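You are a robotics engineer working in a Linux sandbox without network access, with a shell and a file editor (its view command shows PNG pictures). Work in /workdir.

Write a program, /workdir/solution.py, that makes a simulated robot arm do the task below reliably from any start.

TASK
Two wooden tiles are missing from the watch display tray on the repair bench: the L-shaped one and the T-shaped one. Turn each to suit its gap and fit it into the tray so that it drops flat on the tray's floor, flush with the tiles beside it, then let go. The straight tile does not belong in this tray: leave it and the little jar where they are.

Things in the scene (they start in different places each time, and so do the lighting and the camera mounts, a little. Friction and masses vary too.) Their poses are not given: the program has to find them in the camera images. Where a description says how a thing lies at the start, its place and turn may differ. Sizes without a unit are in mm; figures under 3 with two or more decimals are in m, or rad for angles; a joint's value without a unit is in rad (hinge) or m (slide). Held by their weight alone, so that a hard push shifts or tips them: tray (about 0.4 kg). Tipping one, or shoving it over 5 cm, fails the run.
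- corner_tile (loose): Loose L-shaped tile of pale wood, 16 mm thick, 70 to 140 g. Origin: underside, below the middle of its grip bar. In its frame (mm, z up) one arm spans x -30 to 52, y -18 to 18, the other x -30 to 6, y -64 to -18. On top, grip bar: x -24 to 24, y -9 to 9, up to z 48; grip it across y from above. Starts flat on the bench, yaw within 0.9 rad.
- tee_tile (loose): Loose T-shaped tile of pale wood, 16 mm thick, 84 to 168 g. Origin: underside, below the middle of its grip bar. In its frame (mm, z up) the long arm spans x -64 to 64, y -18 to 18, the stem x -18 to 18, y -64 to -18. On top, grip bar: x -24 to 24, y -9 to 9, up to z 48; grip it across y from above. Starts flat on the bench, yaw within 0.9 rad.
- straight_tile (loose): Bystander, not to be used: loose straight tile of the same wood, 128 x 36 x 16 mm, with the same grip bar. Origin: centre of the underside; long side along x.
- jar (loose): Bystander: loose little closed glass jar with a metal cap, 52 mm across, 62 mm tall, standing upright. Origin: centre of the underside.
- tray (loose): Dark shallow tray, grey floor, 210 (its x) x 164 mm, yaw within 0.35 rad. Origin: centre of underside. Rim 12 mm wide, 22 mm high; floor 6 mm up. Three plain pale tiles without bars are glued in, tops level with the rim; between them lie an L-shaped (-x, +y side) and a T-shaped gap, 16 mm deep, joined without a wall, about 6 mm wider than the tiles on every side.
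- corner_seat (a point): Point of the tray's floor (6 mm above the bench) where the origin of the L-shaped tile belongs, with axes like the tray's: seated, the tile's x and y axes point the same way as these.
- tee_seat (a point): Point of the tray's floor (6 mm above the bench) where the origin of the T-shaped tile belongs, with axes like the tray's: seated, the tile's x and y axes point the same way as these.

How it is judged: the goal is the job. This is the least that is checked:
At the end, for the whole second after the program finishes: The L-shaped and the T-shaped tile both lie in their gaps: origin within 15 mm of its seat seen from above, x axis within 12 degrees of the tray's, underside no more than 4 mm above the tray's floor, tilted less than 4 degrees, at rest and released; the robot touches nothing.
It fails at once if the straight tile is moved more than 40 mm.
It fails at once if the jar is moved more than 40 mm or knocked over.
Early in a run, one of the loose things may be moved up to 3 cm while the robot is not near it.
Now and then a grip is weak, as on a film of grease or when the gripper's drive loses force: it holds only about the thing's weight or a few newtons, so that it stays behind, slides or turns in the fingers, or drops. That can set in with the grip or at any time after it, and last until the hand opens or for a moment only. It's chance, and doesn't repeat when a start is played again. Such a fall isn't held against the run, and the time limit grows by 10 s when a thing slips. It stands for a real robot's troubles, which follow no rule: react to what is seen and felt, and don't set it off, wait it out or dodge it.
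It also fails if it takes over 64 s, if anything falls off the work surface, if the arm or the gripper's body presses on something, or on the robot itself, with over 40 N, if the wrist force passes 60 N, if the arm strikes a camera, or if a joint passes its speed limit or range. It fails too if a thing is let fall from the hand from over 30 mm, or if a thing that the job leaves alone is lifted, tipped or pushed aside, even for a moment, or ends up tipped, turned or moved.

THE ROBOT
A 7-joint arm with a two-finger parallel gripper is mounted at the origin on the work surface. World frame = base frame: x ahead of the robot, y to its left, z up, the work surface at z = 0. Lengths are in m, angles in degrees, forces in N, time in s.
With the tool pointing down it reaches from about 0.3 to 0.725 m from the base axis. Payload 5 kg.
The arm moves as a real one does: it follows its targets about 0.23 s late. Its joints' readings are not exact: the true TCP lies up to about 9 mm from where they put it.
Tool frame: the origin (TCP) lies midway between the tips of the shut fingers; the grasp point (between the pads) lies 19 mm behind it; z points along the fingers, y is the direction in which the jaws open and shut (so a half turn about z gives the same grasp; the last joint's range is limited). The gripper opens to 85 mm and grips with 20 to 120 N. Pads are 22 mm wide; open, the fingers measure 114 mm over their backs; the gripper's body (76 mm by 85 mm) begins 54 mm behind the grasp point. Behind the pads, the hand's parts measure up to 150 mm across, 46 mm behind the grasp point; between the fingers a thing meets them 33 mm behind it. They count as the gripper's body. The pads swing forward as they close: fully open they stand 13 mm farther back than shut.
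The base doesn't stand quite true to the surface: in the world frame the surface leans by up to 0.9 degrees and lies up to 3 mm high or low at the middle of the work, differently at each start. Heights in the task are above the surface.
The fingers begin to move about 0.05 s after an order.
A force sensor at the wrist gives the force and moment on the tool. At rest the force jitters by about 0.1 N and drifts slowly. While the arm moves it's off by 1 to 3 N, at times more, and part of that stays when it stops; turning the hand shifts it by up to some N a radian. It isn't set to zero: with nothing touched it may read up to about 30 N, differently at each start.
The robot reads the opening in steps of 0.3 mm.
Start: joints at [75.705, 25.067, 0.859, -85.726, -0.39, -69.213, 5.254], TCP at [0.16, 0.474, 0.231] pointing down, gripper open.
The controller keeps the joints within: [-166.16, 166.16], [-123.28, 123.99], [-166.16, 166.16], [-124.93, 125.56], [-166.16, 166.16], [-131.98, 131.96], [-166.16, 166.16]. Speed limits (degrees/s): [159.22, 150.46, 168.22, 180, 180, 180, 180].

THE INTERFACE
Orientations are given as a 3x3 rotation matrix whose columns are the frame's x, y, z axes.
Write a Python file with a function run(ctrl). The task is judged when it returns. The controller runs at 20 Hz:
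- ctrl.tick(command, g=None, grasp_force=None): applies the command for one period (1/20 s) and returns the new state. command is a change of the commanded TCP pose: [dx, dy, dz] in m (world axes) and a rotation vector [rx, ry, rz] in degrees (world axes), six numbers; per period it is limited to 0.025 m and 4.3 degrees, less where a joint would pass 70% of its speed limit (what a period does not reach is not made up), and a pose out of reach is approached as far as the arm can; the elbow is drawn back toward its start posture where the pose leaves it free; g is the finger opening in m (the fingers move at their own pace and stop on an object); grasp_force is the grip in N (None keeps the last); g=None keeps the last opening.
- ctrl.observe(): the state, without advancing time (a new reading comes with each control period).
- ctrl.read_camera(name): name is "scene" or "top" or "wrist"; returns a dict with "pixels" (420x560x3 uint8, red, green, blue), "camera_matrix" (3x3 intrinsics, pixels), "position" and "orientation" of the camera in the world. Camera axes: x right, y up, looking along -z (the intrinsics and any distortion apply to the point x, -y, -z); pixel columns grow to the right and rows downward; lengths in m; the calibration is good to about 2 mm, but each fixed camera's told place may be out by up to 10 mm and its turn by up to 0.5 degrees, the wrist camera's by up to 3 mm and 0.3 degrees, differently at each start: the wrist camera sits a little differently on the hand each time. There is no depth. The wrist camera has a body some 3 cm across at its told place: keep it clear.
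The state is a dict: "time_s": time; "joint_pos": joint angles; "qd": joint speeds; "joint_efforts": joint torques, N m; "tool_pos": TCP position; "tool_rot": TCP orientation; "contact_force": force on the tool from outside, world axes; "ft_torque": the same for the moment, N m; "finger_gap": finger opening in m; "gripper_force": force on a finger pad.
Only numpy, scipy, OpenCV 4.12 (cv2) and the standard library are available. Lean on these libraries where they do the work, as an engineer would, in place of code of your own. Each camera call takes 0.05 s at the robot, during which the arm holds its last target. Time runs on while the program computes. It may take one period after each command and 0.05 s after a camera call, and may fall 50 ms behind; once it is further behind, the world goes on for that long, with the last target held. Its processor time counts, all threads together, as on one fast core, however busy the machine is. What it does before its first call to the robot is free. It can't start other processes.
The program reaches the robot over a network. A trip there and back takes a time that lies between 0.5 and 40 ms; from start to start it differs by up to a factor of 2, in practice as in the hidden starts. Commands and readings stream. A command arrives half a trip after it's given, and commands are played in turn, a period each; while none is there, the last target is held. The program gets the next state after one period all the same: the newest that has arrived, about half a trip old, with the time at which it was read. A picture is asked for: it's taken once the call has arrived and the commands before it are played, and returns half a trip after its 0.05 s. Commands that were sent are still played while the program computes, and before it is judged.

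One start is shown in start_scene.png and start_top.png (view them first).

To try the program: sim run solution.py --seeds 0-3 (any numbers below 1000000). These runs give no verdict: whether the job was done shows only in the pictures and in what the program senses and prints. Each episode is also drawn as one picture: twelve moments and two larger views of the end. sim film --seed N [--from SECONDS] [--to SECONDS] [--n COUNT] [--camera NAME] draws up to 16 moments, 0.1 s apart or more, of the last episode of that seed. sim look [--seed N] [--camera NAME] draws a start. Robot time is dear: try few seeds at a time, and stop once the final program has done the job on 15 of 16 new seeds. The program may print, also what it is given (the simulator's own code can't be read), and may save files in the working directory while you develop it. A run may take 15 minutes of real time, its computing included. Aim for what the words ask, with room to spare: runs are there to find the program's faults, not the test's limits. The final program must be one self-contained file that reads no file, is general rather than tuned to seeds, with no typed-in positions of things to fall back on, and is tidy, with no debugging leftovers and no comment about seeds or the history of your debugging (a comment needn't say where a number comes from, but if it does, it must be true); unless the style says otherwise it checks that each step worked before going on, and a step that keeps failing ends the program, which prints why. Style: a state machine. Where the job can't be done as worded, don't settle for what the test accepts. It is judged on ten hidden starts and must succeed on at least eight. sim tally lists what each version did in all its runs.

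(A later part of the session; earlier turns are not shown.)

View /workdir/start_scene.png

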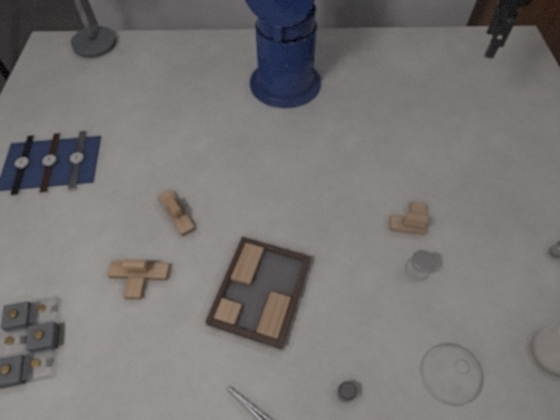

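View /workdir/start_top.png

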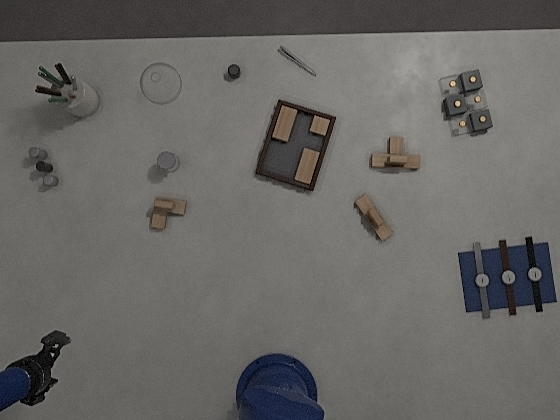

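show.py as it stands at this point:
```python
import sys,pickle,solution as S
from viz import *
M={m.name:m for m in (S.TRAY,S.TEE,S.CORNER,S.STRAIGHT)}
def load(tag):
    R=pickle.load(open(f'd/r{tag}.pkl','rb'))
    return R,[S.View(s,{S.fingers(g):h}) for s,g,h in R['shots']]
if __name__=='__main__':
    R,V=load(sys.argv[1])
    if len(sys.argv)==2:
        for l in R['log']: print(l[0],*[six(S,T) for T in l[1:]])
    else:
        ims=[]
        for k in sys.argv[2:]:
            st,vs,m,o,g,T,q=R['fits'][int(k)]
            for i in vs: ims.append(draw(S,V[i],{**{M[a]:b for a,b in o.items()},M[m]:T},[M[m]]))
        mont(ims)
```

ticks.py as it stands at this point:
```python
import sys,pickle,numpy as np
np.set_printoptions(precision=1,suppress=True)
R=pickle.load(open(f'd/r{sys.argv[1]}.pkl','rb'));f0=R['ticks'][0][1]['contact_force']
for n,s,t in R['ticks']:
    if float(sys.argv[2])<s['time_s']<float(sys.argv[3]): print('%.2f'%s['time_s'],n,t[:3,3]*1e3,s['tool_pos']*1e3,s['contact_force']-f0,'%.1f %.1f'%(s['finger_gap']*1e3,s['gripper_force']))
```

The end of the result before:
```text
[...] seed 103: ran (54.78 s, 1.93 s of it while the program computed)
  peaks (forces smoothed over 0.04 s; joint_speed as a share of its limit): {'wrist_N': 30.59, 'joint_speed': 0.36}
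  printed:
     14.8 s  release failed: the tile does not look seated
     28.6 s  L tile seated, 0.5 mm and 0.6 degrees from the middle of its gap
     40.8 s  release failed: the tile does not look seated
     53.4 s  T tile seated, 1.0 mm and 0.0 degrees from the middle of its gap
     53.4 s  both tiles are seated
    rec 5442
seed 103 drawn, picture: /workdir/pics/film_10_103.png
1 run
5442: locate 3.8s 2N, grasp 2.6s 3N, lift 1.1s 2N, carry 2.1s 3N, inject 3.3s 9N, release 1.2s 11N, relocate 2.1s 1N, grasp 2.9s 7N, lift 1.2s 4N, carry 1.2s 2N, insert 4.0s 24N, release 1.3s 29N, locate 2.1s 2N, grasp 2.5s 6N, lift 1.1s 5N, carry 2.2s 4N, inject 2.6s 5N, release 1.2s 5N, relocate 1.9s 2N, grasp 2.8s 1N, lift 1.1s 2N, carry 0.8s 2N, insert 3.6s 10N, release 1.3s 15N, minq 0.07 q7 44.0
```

```bash
cd /workdir; python3 show.py 7108 | grep -A8 INJECT -A12; python3 show.py 5442 | sed -n '12,$p'; python3 ticks.py 7108 27.1 28.3;  cat > rel.py <<'E'
from show import *
ims=[]
for t in sys.argv[1:]:
    R,V=load(t)
    for st,vs,m,o,g,T,q in R['fits']:
        if st=='relocate' and m!='tray':
            for i in vs: ims.append(draw(S,V[i],{**{M[a]:b for a,b in o.items()},M[m]:T},[M[m]]))
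mont(ims)
E
python3 rel.py 7108 5442
```

View /workdir/m.png

```text
INJECT
13.8 release
  #9 fit tray q1.00 [557.3   6.7  -0.7   0.   -0.   -7.9] [  -8.4   89.9 -101.3   -0.2   -0.1  -15.2]
  #10 fit T tile q0.58 [574.7 -85.3  10.7   6.   -0.7  10.5] [ -2.7  -3.5 -89.4   5.8  -0.7   3.2]
15.1 relocate
  #11 fit tray q0.87 [557.2   7.1  -3.3   0.4  -0.3  -7.9] [  30.    53.6 -135.1    0.4   -0.3  -18.3]
  #12 BEST T tile q0.88 [576.9 -87.3  15.9  16.3  -4.4   6.9] [  32.4  -42.8 -116.    16.3   -4.4   -3.5]
17.6 grasp
  #13 fit T tile q0.93 [575.9 -86.7  16.1  16.1  -4.7   6.9] [ -1.7  -0.7 -75.7   0.   -0.2   0. ]
21.1 lift
  #14 fit T tile q0.87 [572.8 -92.1  72.9  -0.   -0.1   7.3] [ -1.9   0.3 -25.3  -0.1  -0.1   0.4]
22.4 carry
  #15 fit tray q0.97 [557.8   6.9  -1.4  -0.   -0.   -7.9] [ -25.1    0.7 -101.6    0.     0.1    0.5]
--
INJECT
40.6 release
  #27 fit tray q0.87 [558.6   7.7  -2.1   0.1  -0.1  -8.3] [  35.4  -45.3 -101.    -0.9    0.4  -10. ]
  #28 fit L tile q0.66 [523.4  54.2  26.3  -0.6  -1.4   1.5] [  2.    2.5 -72.9  -1.4  -0.7  -0.2]
41.9 relocate
  #29 fit tray q0.77 [558.6   7.4  -2.5  -0.   -0.1  -7.9] [  65.2  -90.6 -133.    -0.    -0.1   -9.1]
  #30 BEST L tile q0.92 [520.1  52.   12.5 -13.1 -10.6   1. ] [  27.7  -45.2 -118.   -13.1  -10.6   -0.2]
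44.0 grasp
  #31 fit L tile q0.94 [520.7  52.6  12.5 -13.3 -10.7   1.1] [ -0.8   0.5 -76.3  -0.3   0.    0.2]
47.6 lift
  #32 fit L tile q0.93 [515.4  59.5  74.9  -0.1  -0.1   1.2] [  0.3   0.4 -24.9  -0.   -0.   -0.1]
48.8 carry
  #33 fit tray q0.71 [558.    7.8  -2.5   0.2  -0.2  -8.1] [  56.7  -46.4 -102.1    0.1   -0.3   -0.5]
8.1 carry
  #7 fit tray q0.88 [567.5 -30.5   1.4   0.   -0.2  15. ] [  55.3  -63.3 -100.5    0.    -0.2    0.3]
  #8 fit L tile q0.95 [498.3  15.   79.3  -1.    0.3  14.5] [ -0.2  -1.8 -22.6  -1.    0.3  -0.2]
INJECT
13.6 release
  #9 fit tray q0.83 [566.7 -29.5   2.3  -0.1  -0.2  14.6] [ 94.6 -73.2 -99.4  -1.1   0.7  19.4]
  #10 fit L tile q0.07 [478.2  49.9  20.   -0.   -0.1  -2.7] [ -0.1  -1.3 -82.3  -1.2   0.4   2.1]
14.8 relocate
  #11 fit tray q0.78 [567.2 -29.3   1.1  -0.1   0.   14.3] [ 123.  -117.8 -134.1   -0.     0.1   17.2]
  #12 BEST L tile q0.90 [467.7  89.6   0.5 -13.4  -0.3  11.7] [  17.5   -4.1 -134.5  -13.3   -0.3   14.6]
17.1 grasp
  #13 fit L tile q0.74 [467.9  88.2   2.2 -13.8  -0.1  12.6] [ -1.4  -1.7 -75.6  -0.5   0.2   1.1]
20.5 lift
  #14 fit L tile q0.88 [466.7  92.6  77.7  -0.6   0.3  12.6] [  0.2  -2.1 -25.3  -0.5   0.3  -0.1]
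21.8 carry
  #15 fit tray q0.88 [567.  -31.    3.2  -0.2  -0.2  14.9] [  55.6  -52.1 -100.8   -0.3   -0.     0.3]
  #16 fit L tile q0.87 [500.7   3.6  78.4  -0.8   0.5  14.3] [  0.2  -1.9 -25.5  -0.9   0.6  -0.3]
23.0 insert
  #17 fit tray q0.82 [566.6 -31.1   2.1  -0.2   0.1  14.9] [ 55.8 -48.9 -57.9  -0.9   0.9  -0.3]
  #18 fit L tile q0.98 [500.2  -0.6  34.5  -0.3  -0.2  14.8] [  0.1  -1.7 -25.3  -1.    0.6  -0.3]
  #19 fit L tile q0.97 [500.5  -0.8   5.3  -0.2  -0.1  15. ] [  0.4  -1.8 -25.5  -1.    0.5  -0.1]
27.2 release
  #20 fit tray q0.77 [567.6 -30.8   0.9   0.1  -0.4  14.7] [  56.6  -50.7 -102.2   -0.8    0.3   -0.4]
  #21 fit L tile q0.82 [500.3  -1.1   6.6   0.4  -2.3  15.3] [ -0.5  -4.3 -96.5  -0.6  -1.6   0.2]
28.6 locate
  #22 fit T tile q1.00 [668.3 306.1   2.4  -0.1  -0.   24.6] [  19.8   -5.3 -102.    -0.     0.1   -1.6]
30.8 grasp
  #23 fit T tile q1.00 [667.5 305.6   1.8  -0.5  -0.7  24.7] [ -1.1  -0.1 -76.4  -0.4  -0.6   0.2]
33.3 lift
  #24 fit T tile q0.96 [667.4 302.5  77.5   0.1  -0.4  25.2] [ -1.1  -1.5 -26.2   0.1  -0.4   0.6]
34.5 carry
  #25 fit tray q0.90 [566.  -32.    1.4  -0.    0.   14.8] [ -25.7   -3.6 -103.2   -0.     0.     0.7]
  #26 fit T tile q0.95 [590.7 -23.1  79.6  -0.   -0.5  14. ] [  0.4  -1.  -25.   -0.1  -0.5  -0.1]
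INJECT
39.5 release
  #27 fit tray q0.84 [564.3 -32.    0.7  -0.1  -0.2  14.8] [ -38.8    2.8 -102.3   -0.1   -0.5    7.8]
  #28 fit T tile q0.50 [604.2 -29.6  21.3  -2.3  -2.2   6.5] [  0.9   0.3 -81.4  -2.3  -2.5  -0.4]
40.8 relocate
  #29 fit tray q0.89 [566.2 -31.6  -0.2  -0.2  -0.7  14.7] [  -6.7  -41.9 -133.4   -0.2   -0.7    8.2]
  #30 BEST T tile q0.78 [604.9 -31.3  17.7  -9.4  -8.3   6.6] [  31.7  -45.9 -115.4   -9.4   -8.3    0.1]
42.9 grasp
  #31 fit T tile q0.85 [605.6 -30.6  18.9 -10.1  -8.6   7. ] [  0.1   0.5 -75.   -0.7  -0.3   0.4]
46.2 lift
  #32 fit T tile q0.84 [601.1 -26.4  77.7  -0.   -0.4   7.1] [ -0.1  -0.7 -25.9   0.1  -0.2   0. ]
47.4 carry
  #33 fit tray q0.80 [566.1 -32.    1.4  -0.1  -0.   14.8] [ -23.7   -2.3 -100.7   -0.2   -0.     0.3]
  #34 fit T tile q0.93 [589.2 -24.5  76.8   0.3  -0.5  14.2] [  0.6  -0.6 -25.3   0.1  -0.4  -0.3]
48.3 insert
  #35 fit tray q0.79 [565.9 -31.6   1.   -0.1  -0.3  14.7] [-22.5  -0.5 -57.2   0.1  -0.6  -0.4]
  #36 fit T tile q0.87 [588.1 -25.2  33.1  -0.1  -0.2  14.9] [  0.4  -0.2 -25.    0.1  -0.5  -0.2]
  #37 fit T tile q0.89 [587.7 -26.6   7.8  -0.   -0.5  15.1] [ -0.6  -1.1 -24.8   0.2  -0.7   0.1]
52.1 release
  #38 fit tray q0.85 [566.2 -31.9   1.1   0.    0.   14.9] [ -22.6   -1.4 -101.1    0.3   -0.2   -0.1]
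  #39 fit T tile q0.87 [588.  -26.9   7.3  -1.5  -1.4  14.9] [ -0.3  -2.4 -94.9  -1.3  -1.6  -0.1]
27.12 insert [581.5   3.2  32. ] [581.6   3.5  34.5] [-0.2  0.1 -1. ] 17.6 22.7
27.18 insert [581.5   3.2  31.6] [581.6   3.5  34. ] [-0.4  0.3 -0.6] 17.6 22.7
27.23 insert [581.5   3.2  31.1] [581.6   3.5  33.6] [-0.3  0.4 -0.7] 17.6 22.7
27.27 insert [581.5   3.2  30.7] [581.6   3.5  33.1] [-0.2  0.2 -0.9] 17.6 22.7
27.32 insert [581.5   3.2  30.2] [581.6   3.5  32.7] [-0.3  0.5 -0.9] 17.6 22.7
27.38 insert [581.5   3.2  29.8] [581.6   3.5  32.3] [-0.5  0.2 -0.9] 17.6 22.7
27.43 insert [581.5   3.2  29.3] [581.6   3.5  31.8] [-0.7  0.3 -0.8] 17.6 22.7
27.48 insert [581.5   3.2  28.9] [581.6   3.5  31.4] [-0.3  0.4 -0.9] 17.6 22.7
27.52 insert [581.5   3.2  28.4] [581.6   3.5  30.9] [-0.1  0.6 -0.7] 17.6 22.7
27.57 insert [581.5   3.2  28. ] [581.6   3.5  30.5] [-0.1  0.2 -0.8] 17.6 22.7
27.62 insert [581.5   3.2  27.6] [581.6   3.5  30. ] [-0.1  0.4 -1.2] 17.6 22.7
27.68 insert [581.5   3.2  27.1] [581.6   3.5  29.6] [-0.1  0.4 -0.7] 17.6 22.7
27.73 insert [581.5   3.2  26.7] [581.6   3.5  29.2] [-2.4  0.5  6.9] 17.6 23.8
27.77 insert [581.6   3.5  30.2] [581.6   3.4  29.1] [-6.7  3.3 27.9] 17.6 26.7
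27.88 release [581.6   3.5  30.2] [581.6   3.4  29.1] [-7.2  3.7 28.7] 17.6 26.9
27.93 release [581.6   3.5  30.2] [581.7   3.4  28.9] [0.6 0.2 1.1] 23.4 0.0
27.98 release [581.6   3.5  30.2] [581.5   3.5  28.8] [-0.1  0.3  0.5] 31.0 0.0
28.02 release [581.6   3.5  30.2] [581.3   3.6  28.7] [-0.2  0.1  0. ] 35.7 0.0
28.07 release [581.6   3.5  30.2] [581.3   3.6  28.7] [-0.3  0.2 -0.1] 36.0 0.0
28.12 release [581.6   3.5  30.2] [581.3   3.7  28.7] [-0.2  0.1  0.1] 36.0 0.0
28.18 release [581.6   3.5  30.8] [581.3   3.7  28.7] [-0.3  0.2  0.1] 36.0 0.0
28.23 release [581.6   3.5  33.1] [581.3   3.8  28.6] [-0.3  0.  -0.2] 36.0 0.0
28.27 release [581.6   3.5  37.8] [581.3   3.8  28.6] [-0.4  0.4 -0.4] 36.0 0.0
```

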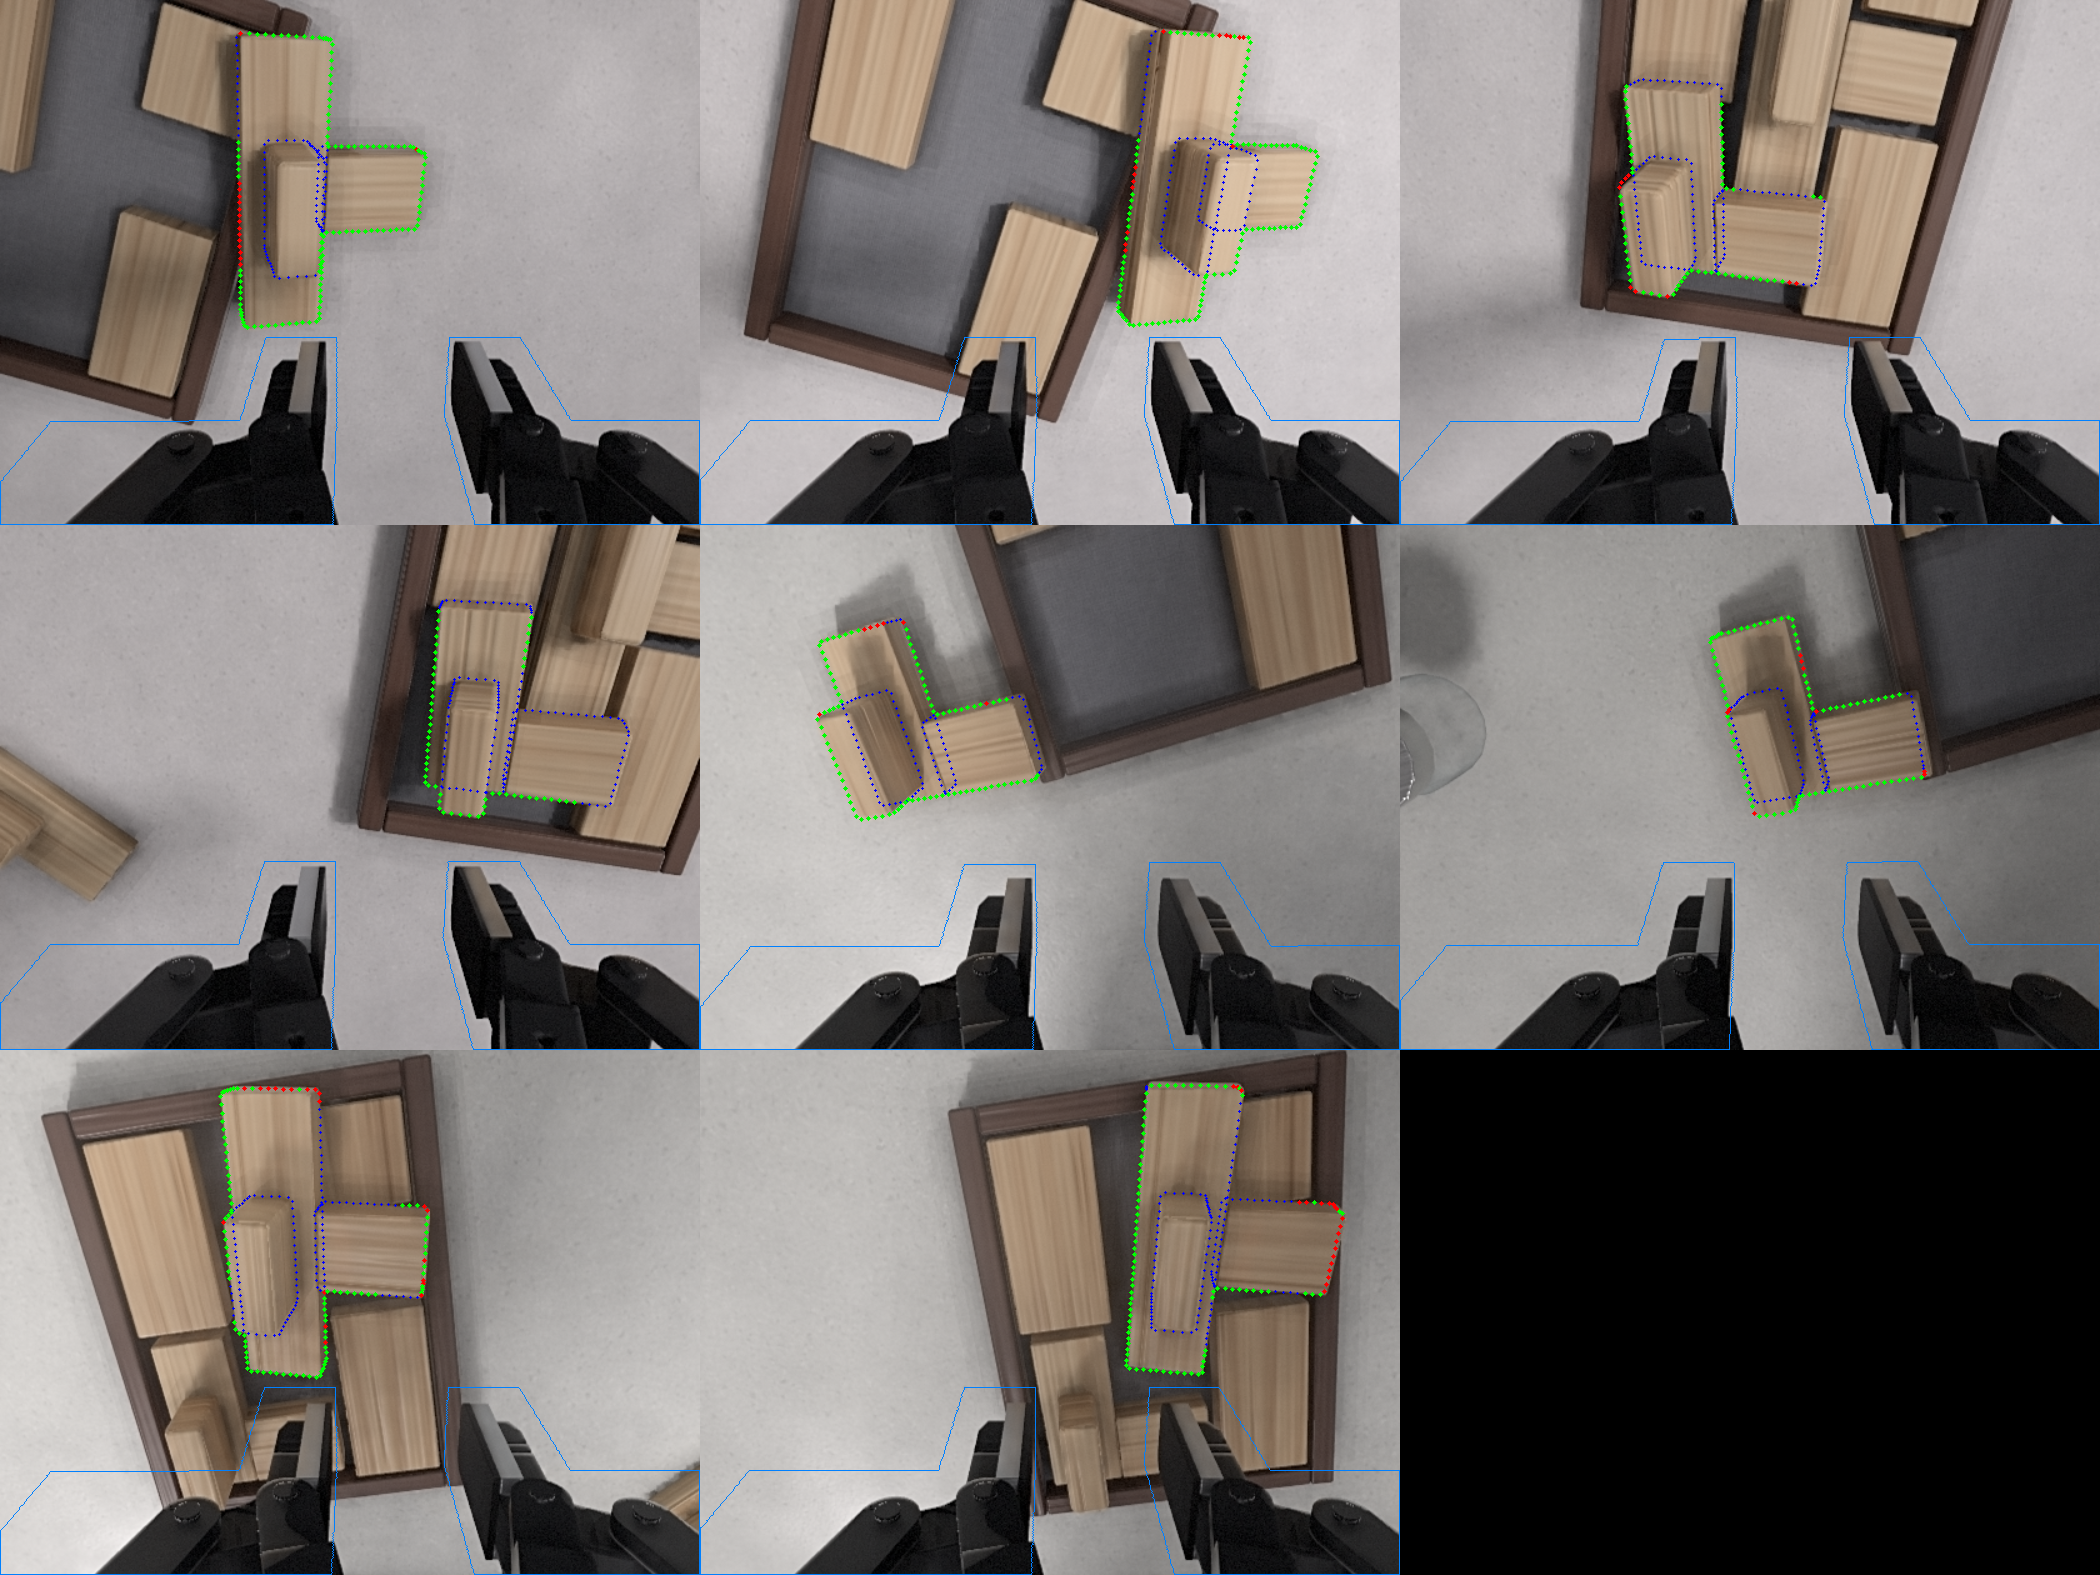

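```bash
cd /workdir; cat > t6.py <<'E'
from show import *
import types
res={};ims=[]
for tag in ('A','7108','5442','0262'):
  R,V=load(tag);seen=set()
  for k,(st,vs,m,o,g,T,q) in enumerate(R['fits']):
    o={M[a]:b for a,b in o.items()}
    if m!='tray' and st in('relocate','release'):
        e=V[vs[0]].evidence(o);ims.append(cv2.resize(np.hstack([V[vs[0]].pixels[...,::-1],cv2.cvtColor((e*127+128).astype(np.uint8),8)]),None,fx=.55,fy=.55))
    if m=='tray' or st not in('lift','carry','insert') or (m,st) in seen: continue
    seen.add((m,st));H=R['shots'][vs[0]][2]
    for sl,pi in ((0,0),(5,0),(10,0),(18,0),(3,8),(3,-8),(8,20),(8,-20)):
        j=S.Job.__new__(S.Job);j.arm=types.SimpleNamespace(hand=H);j.tile=M[m];j.scene={**o,M[m]:T}
        j.grip=np.linalg.inv(S.shift([0,0,-sl*.001,0,pi,0]))@S.relative(H,T)
        ok=j.measure_grip(V[vs[0]]);e=six(S,S.relative(T,j.scene[j.tile]))
        res.setdefault((sl,pi),[]).append([ok,*abs(e[[0,2,4]])])
for k,v in res.items(): v=np.array(v);print(k,'%.2f'%v[:,0].mean(),'median x z pitch',np.median(v[:,1:],0),'max',v[:,1:].max(0))
mont(ims)
E
python3 t6.py
```

View /workdir/m.png

```text
(0, 0) 1.00 median x z pitch [0.1 0.2 0.1] max [0.3 1.  1.5]
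(5, 0) 1.00 median x z pitch [0.3 1.5 0.1] max [0.6 4.9 0.4]
(10, 0) 1.00 median x z pitch [0.4 2.5 0.4] max [1.6 7.8 2.6]
(18, 0) 1.00 median x z pitch [0.1 0.3 1.1] max [0.4 5.1 4.1]
(3, 8) 1.00 median x z pitch [2.1 2.7 7.8] max [2.6 4.8 8.2]
(3, -8) 1.00 median x z pitch [0.4 2.  7.8] max [0.6 3.9 8. ]
(8, 20) 1.00 median x z pitch [0.1 0.4 1.5] max [ 8.2 11.7 19.8]
(8, -20) 1.00 median x z pitch [0.2 0.3 1.3] max [ 3.4  9.9 20.1]
```

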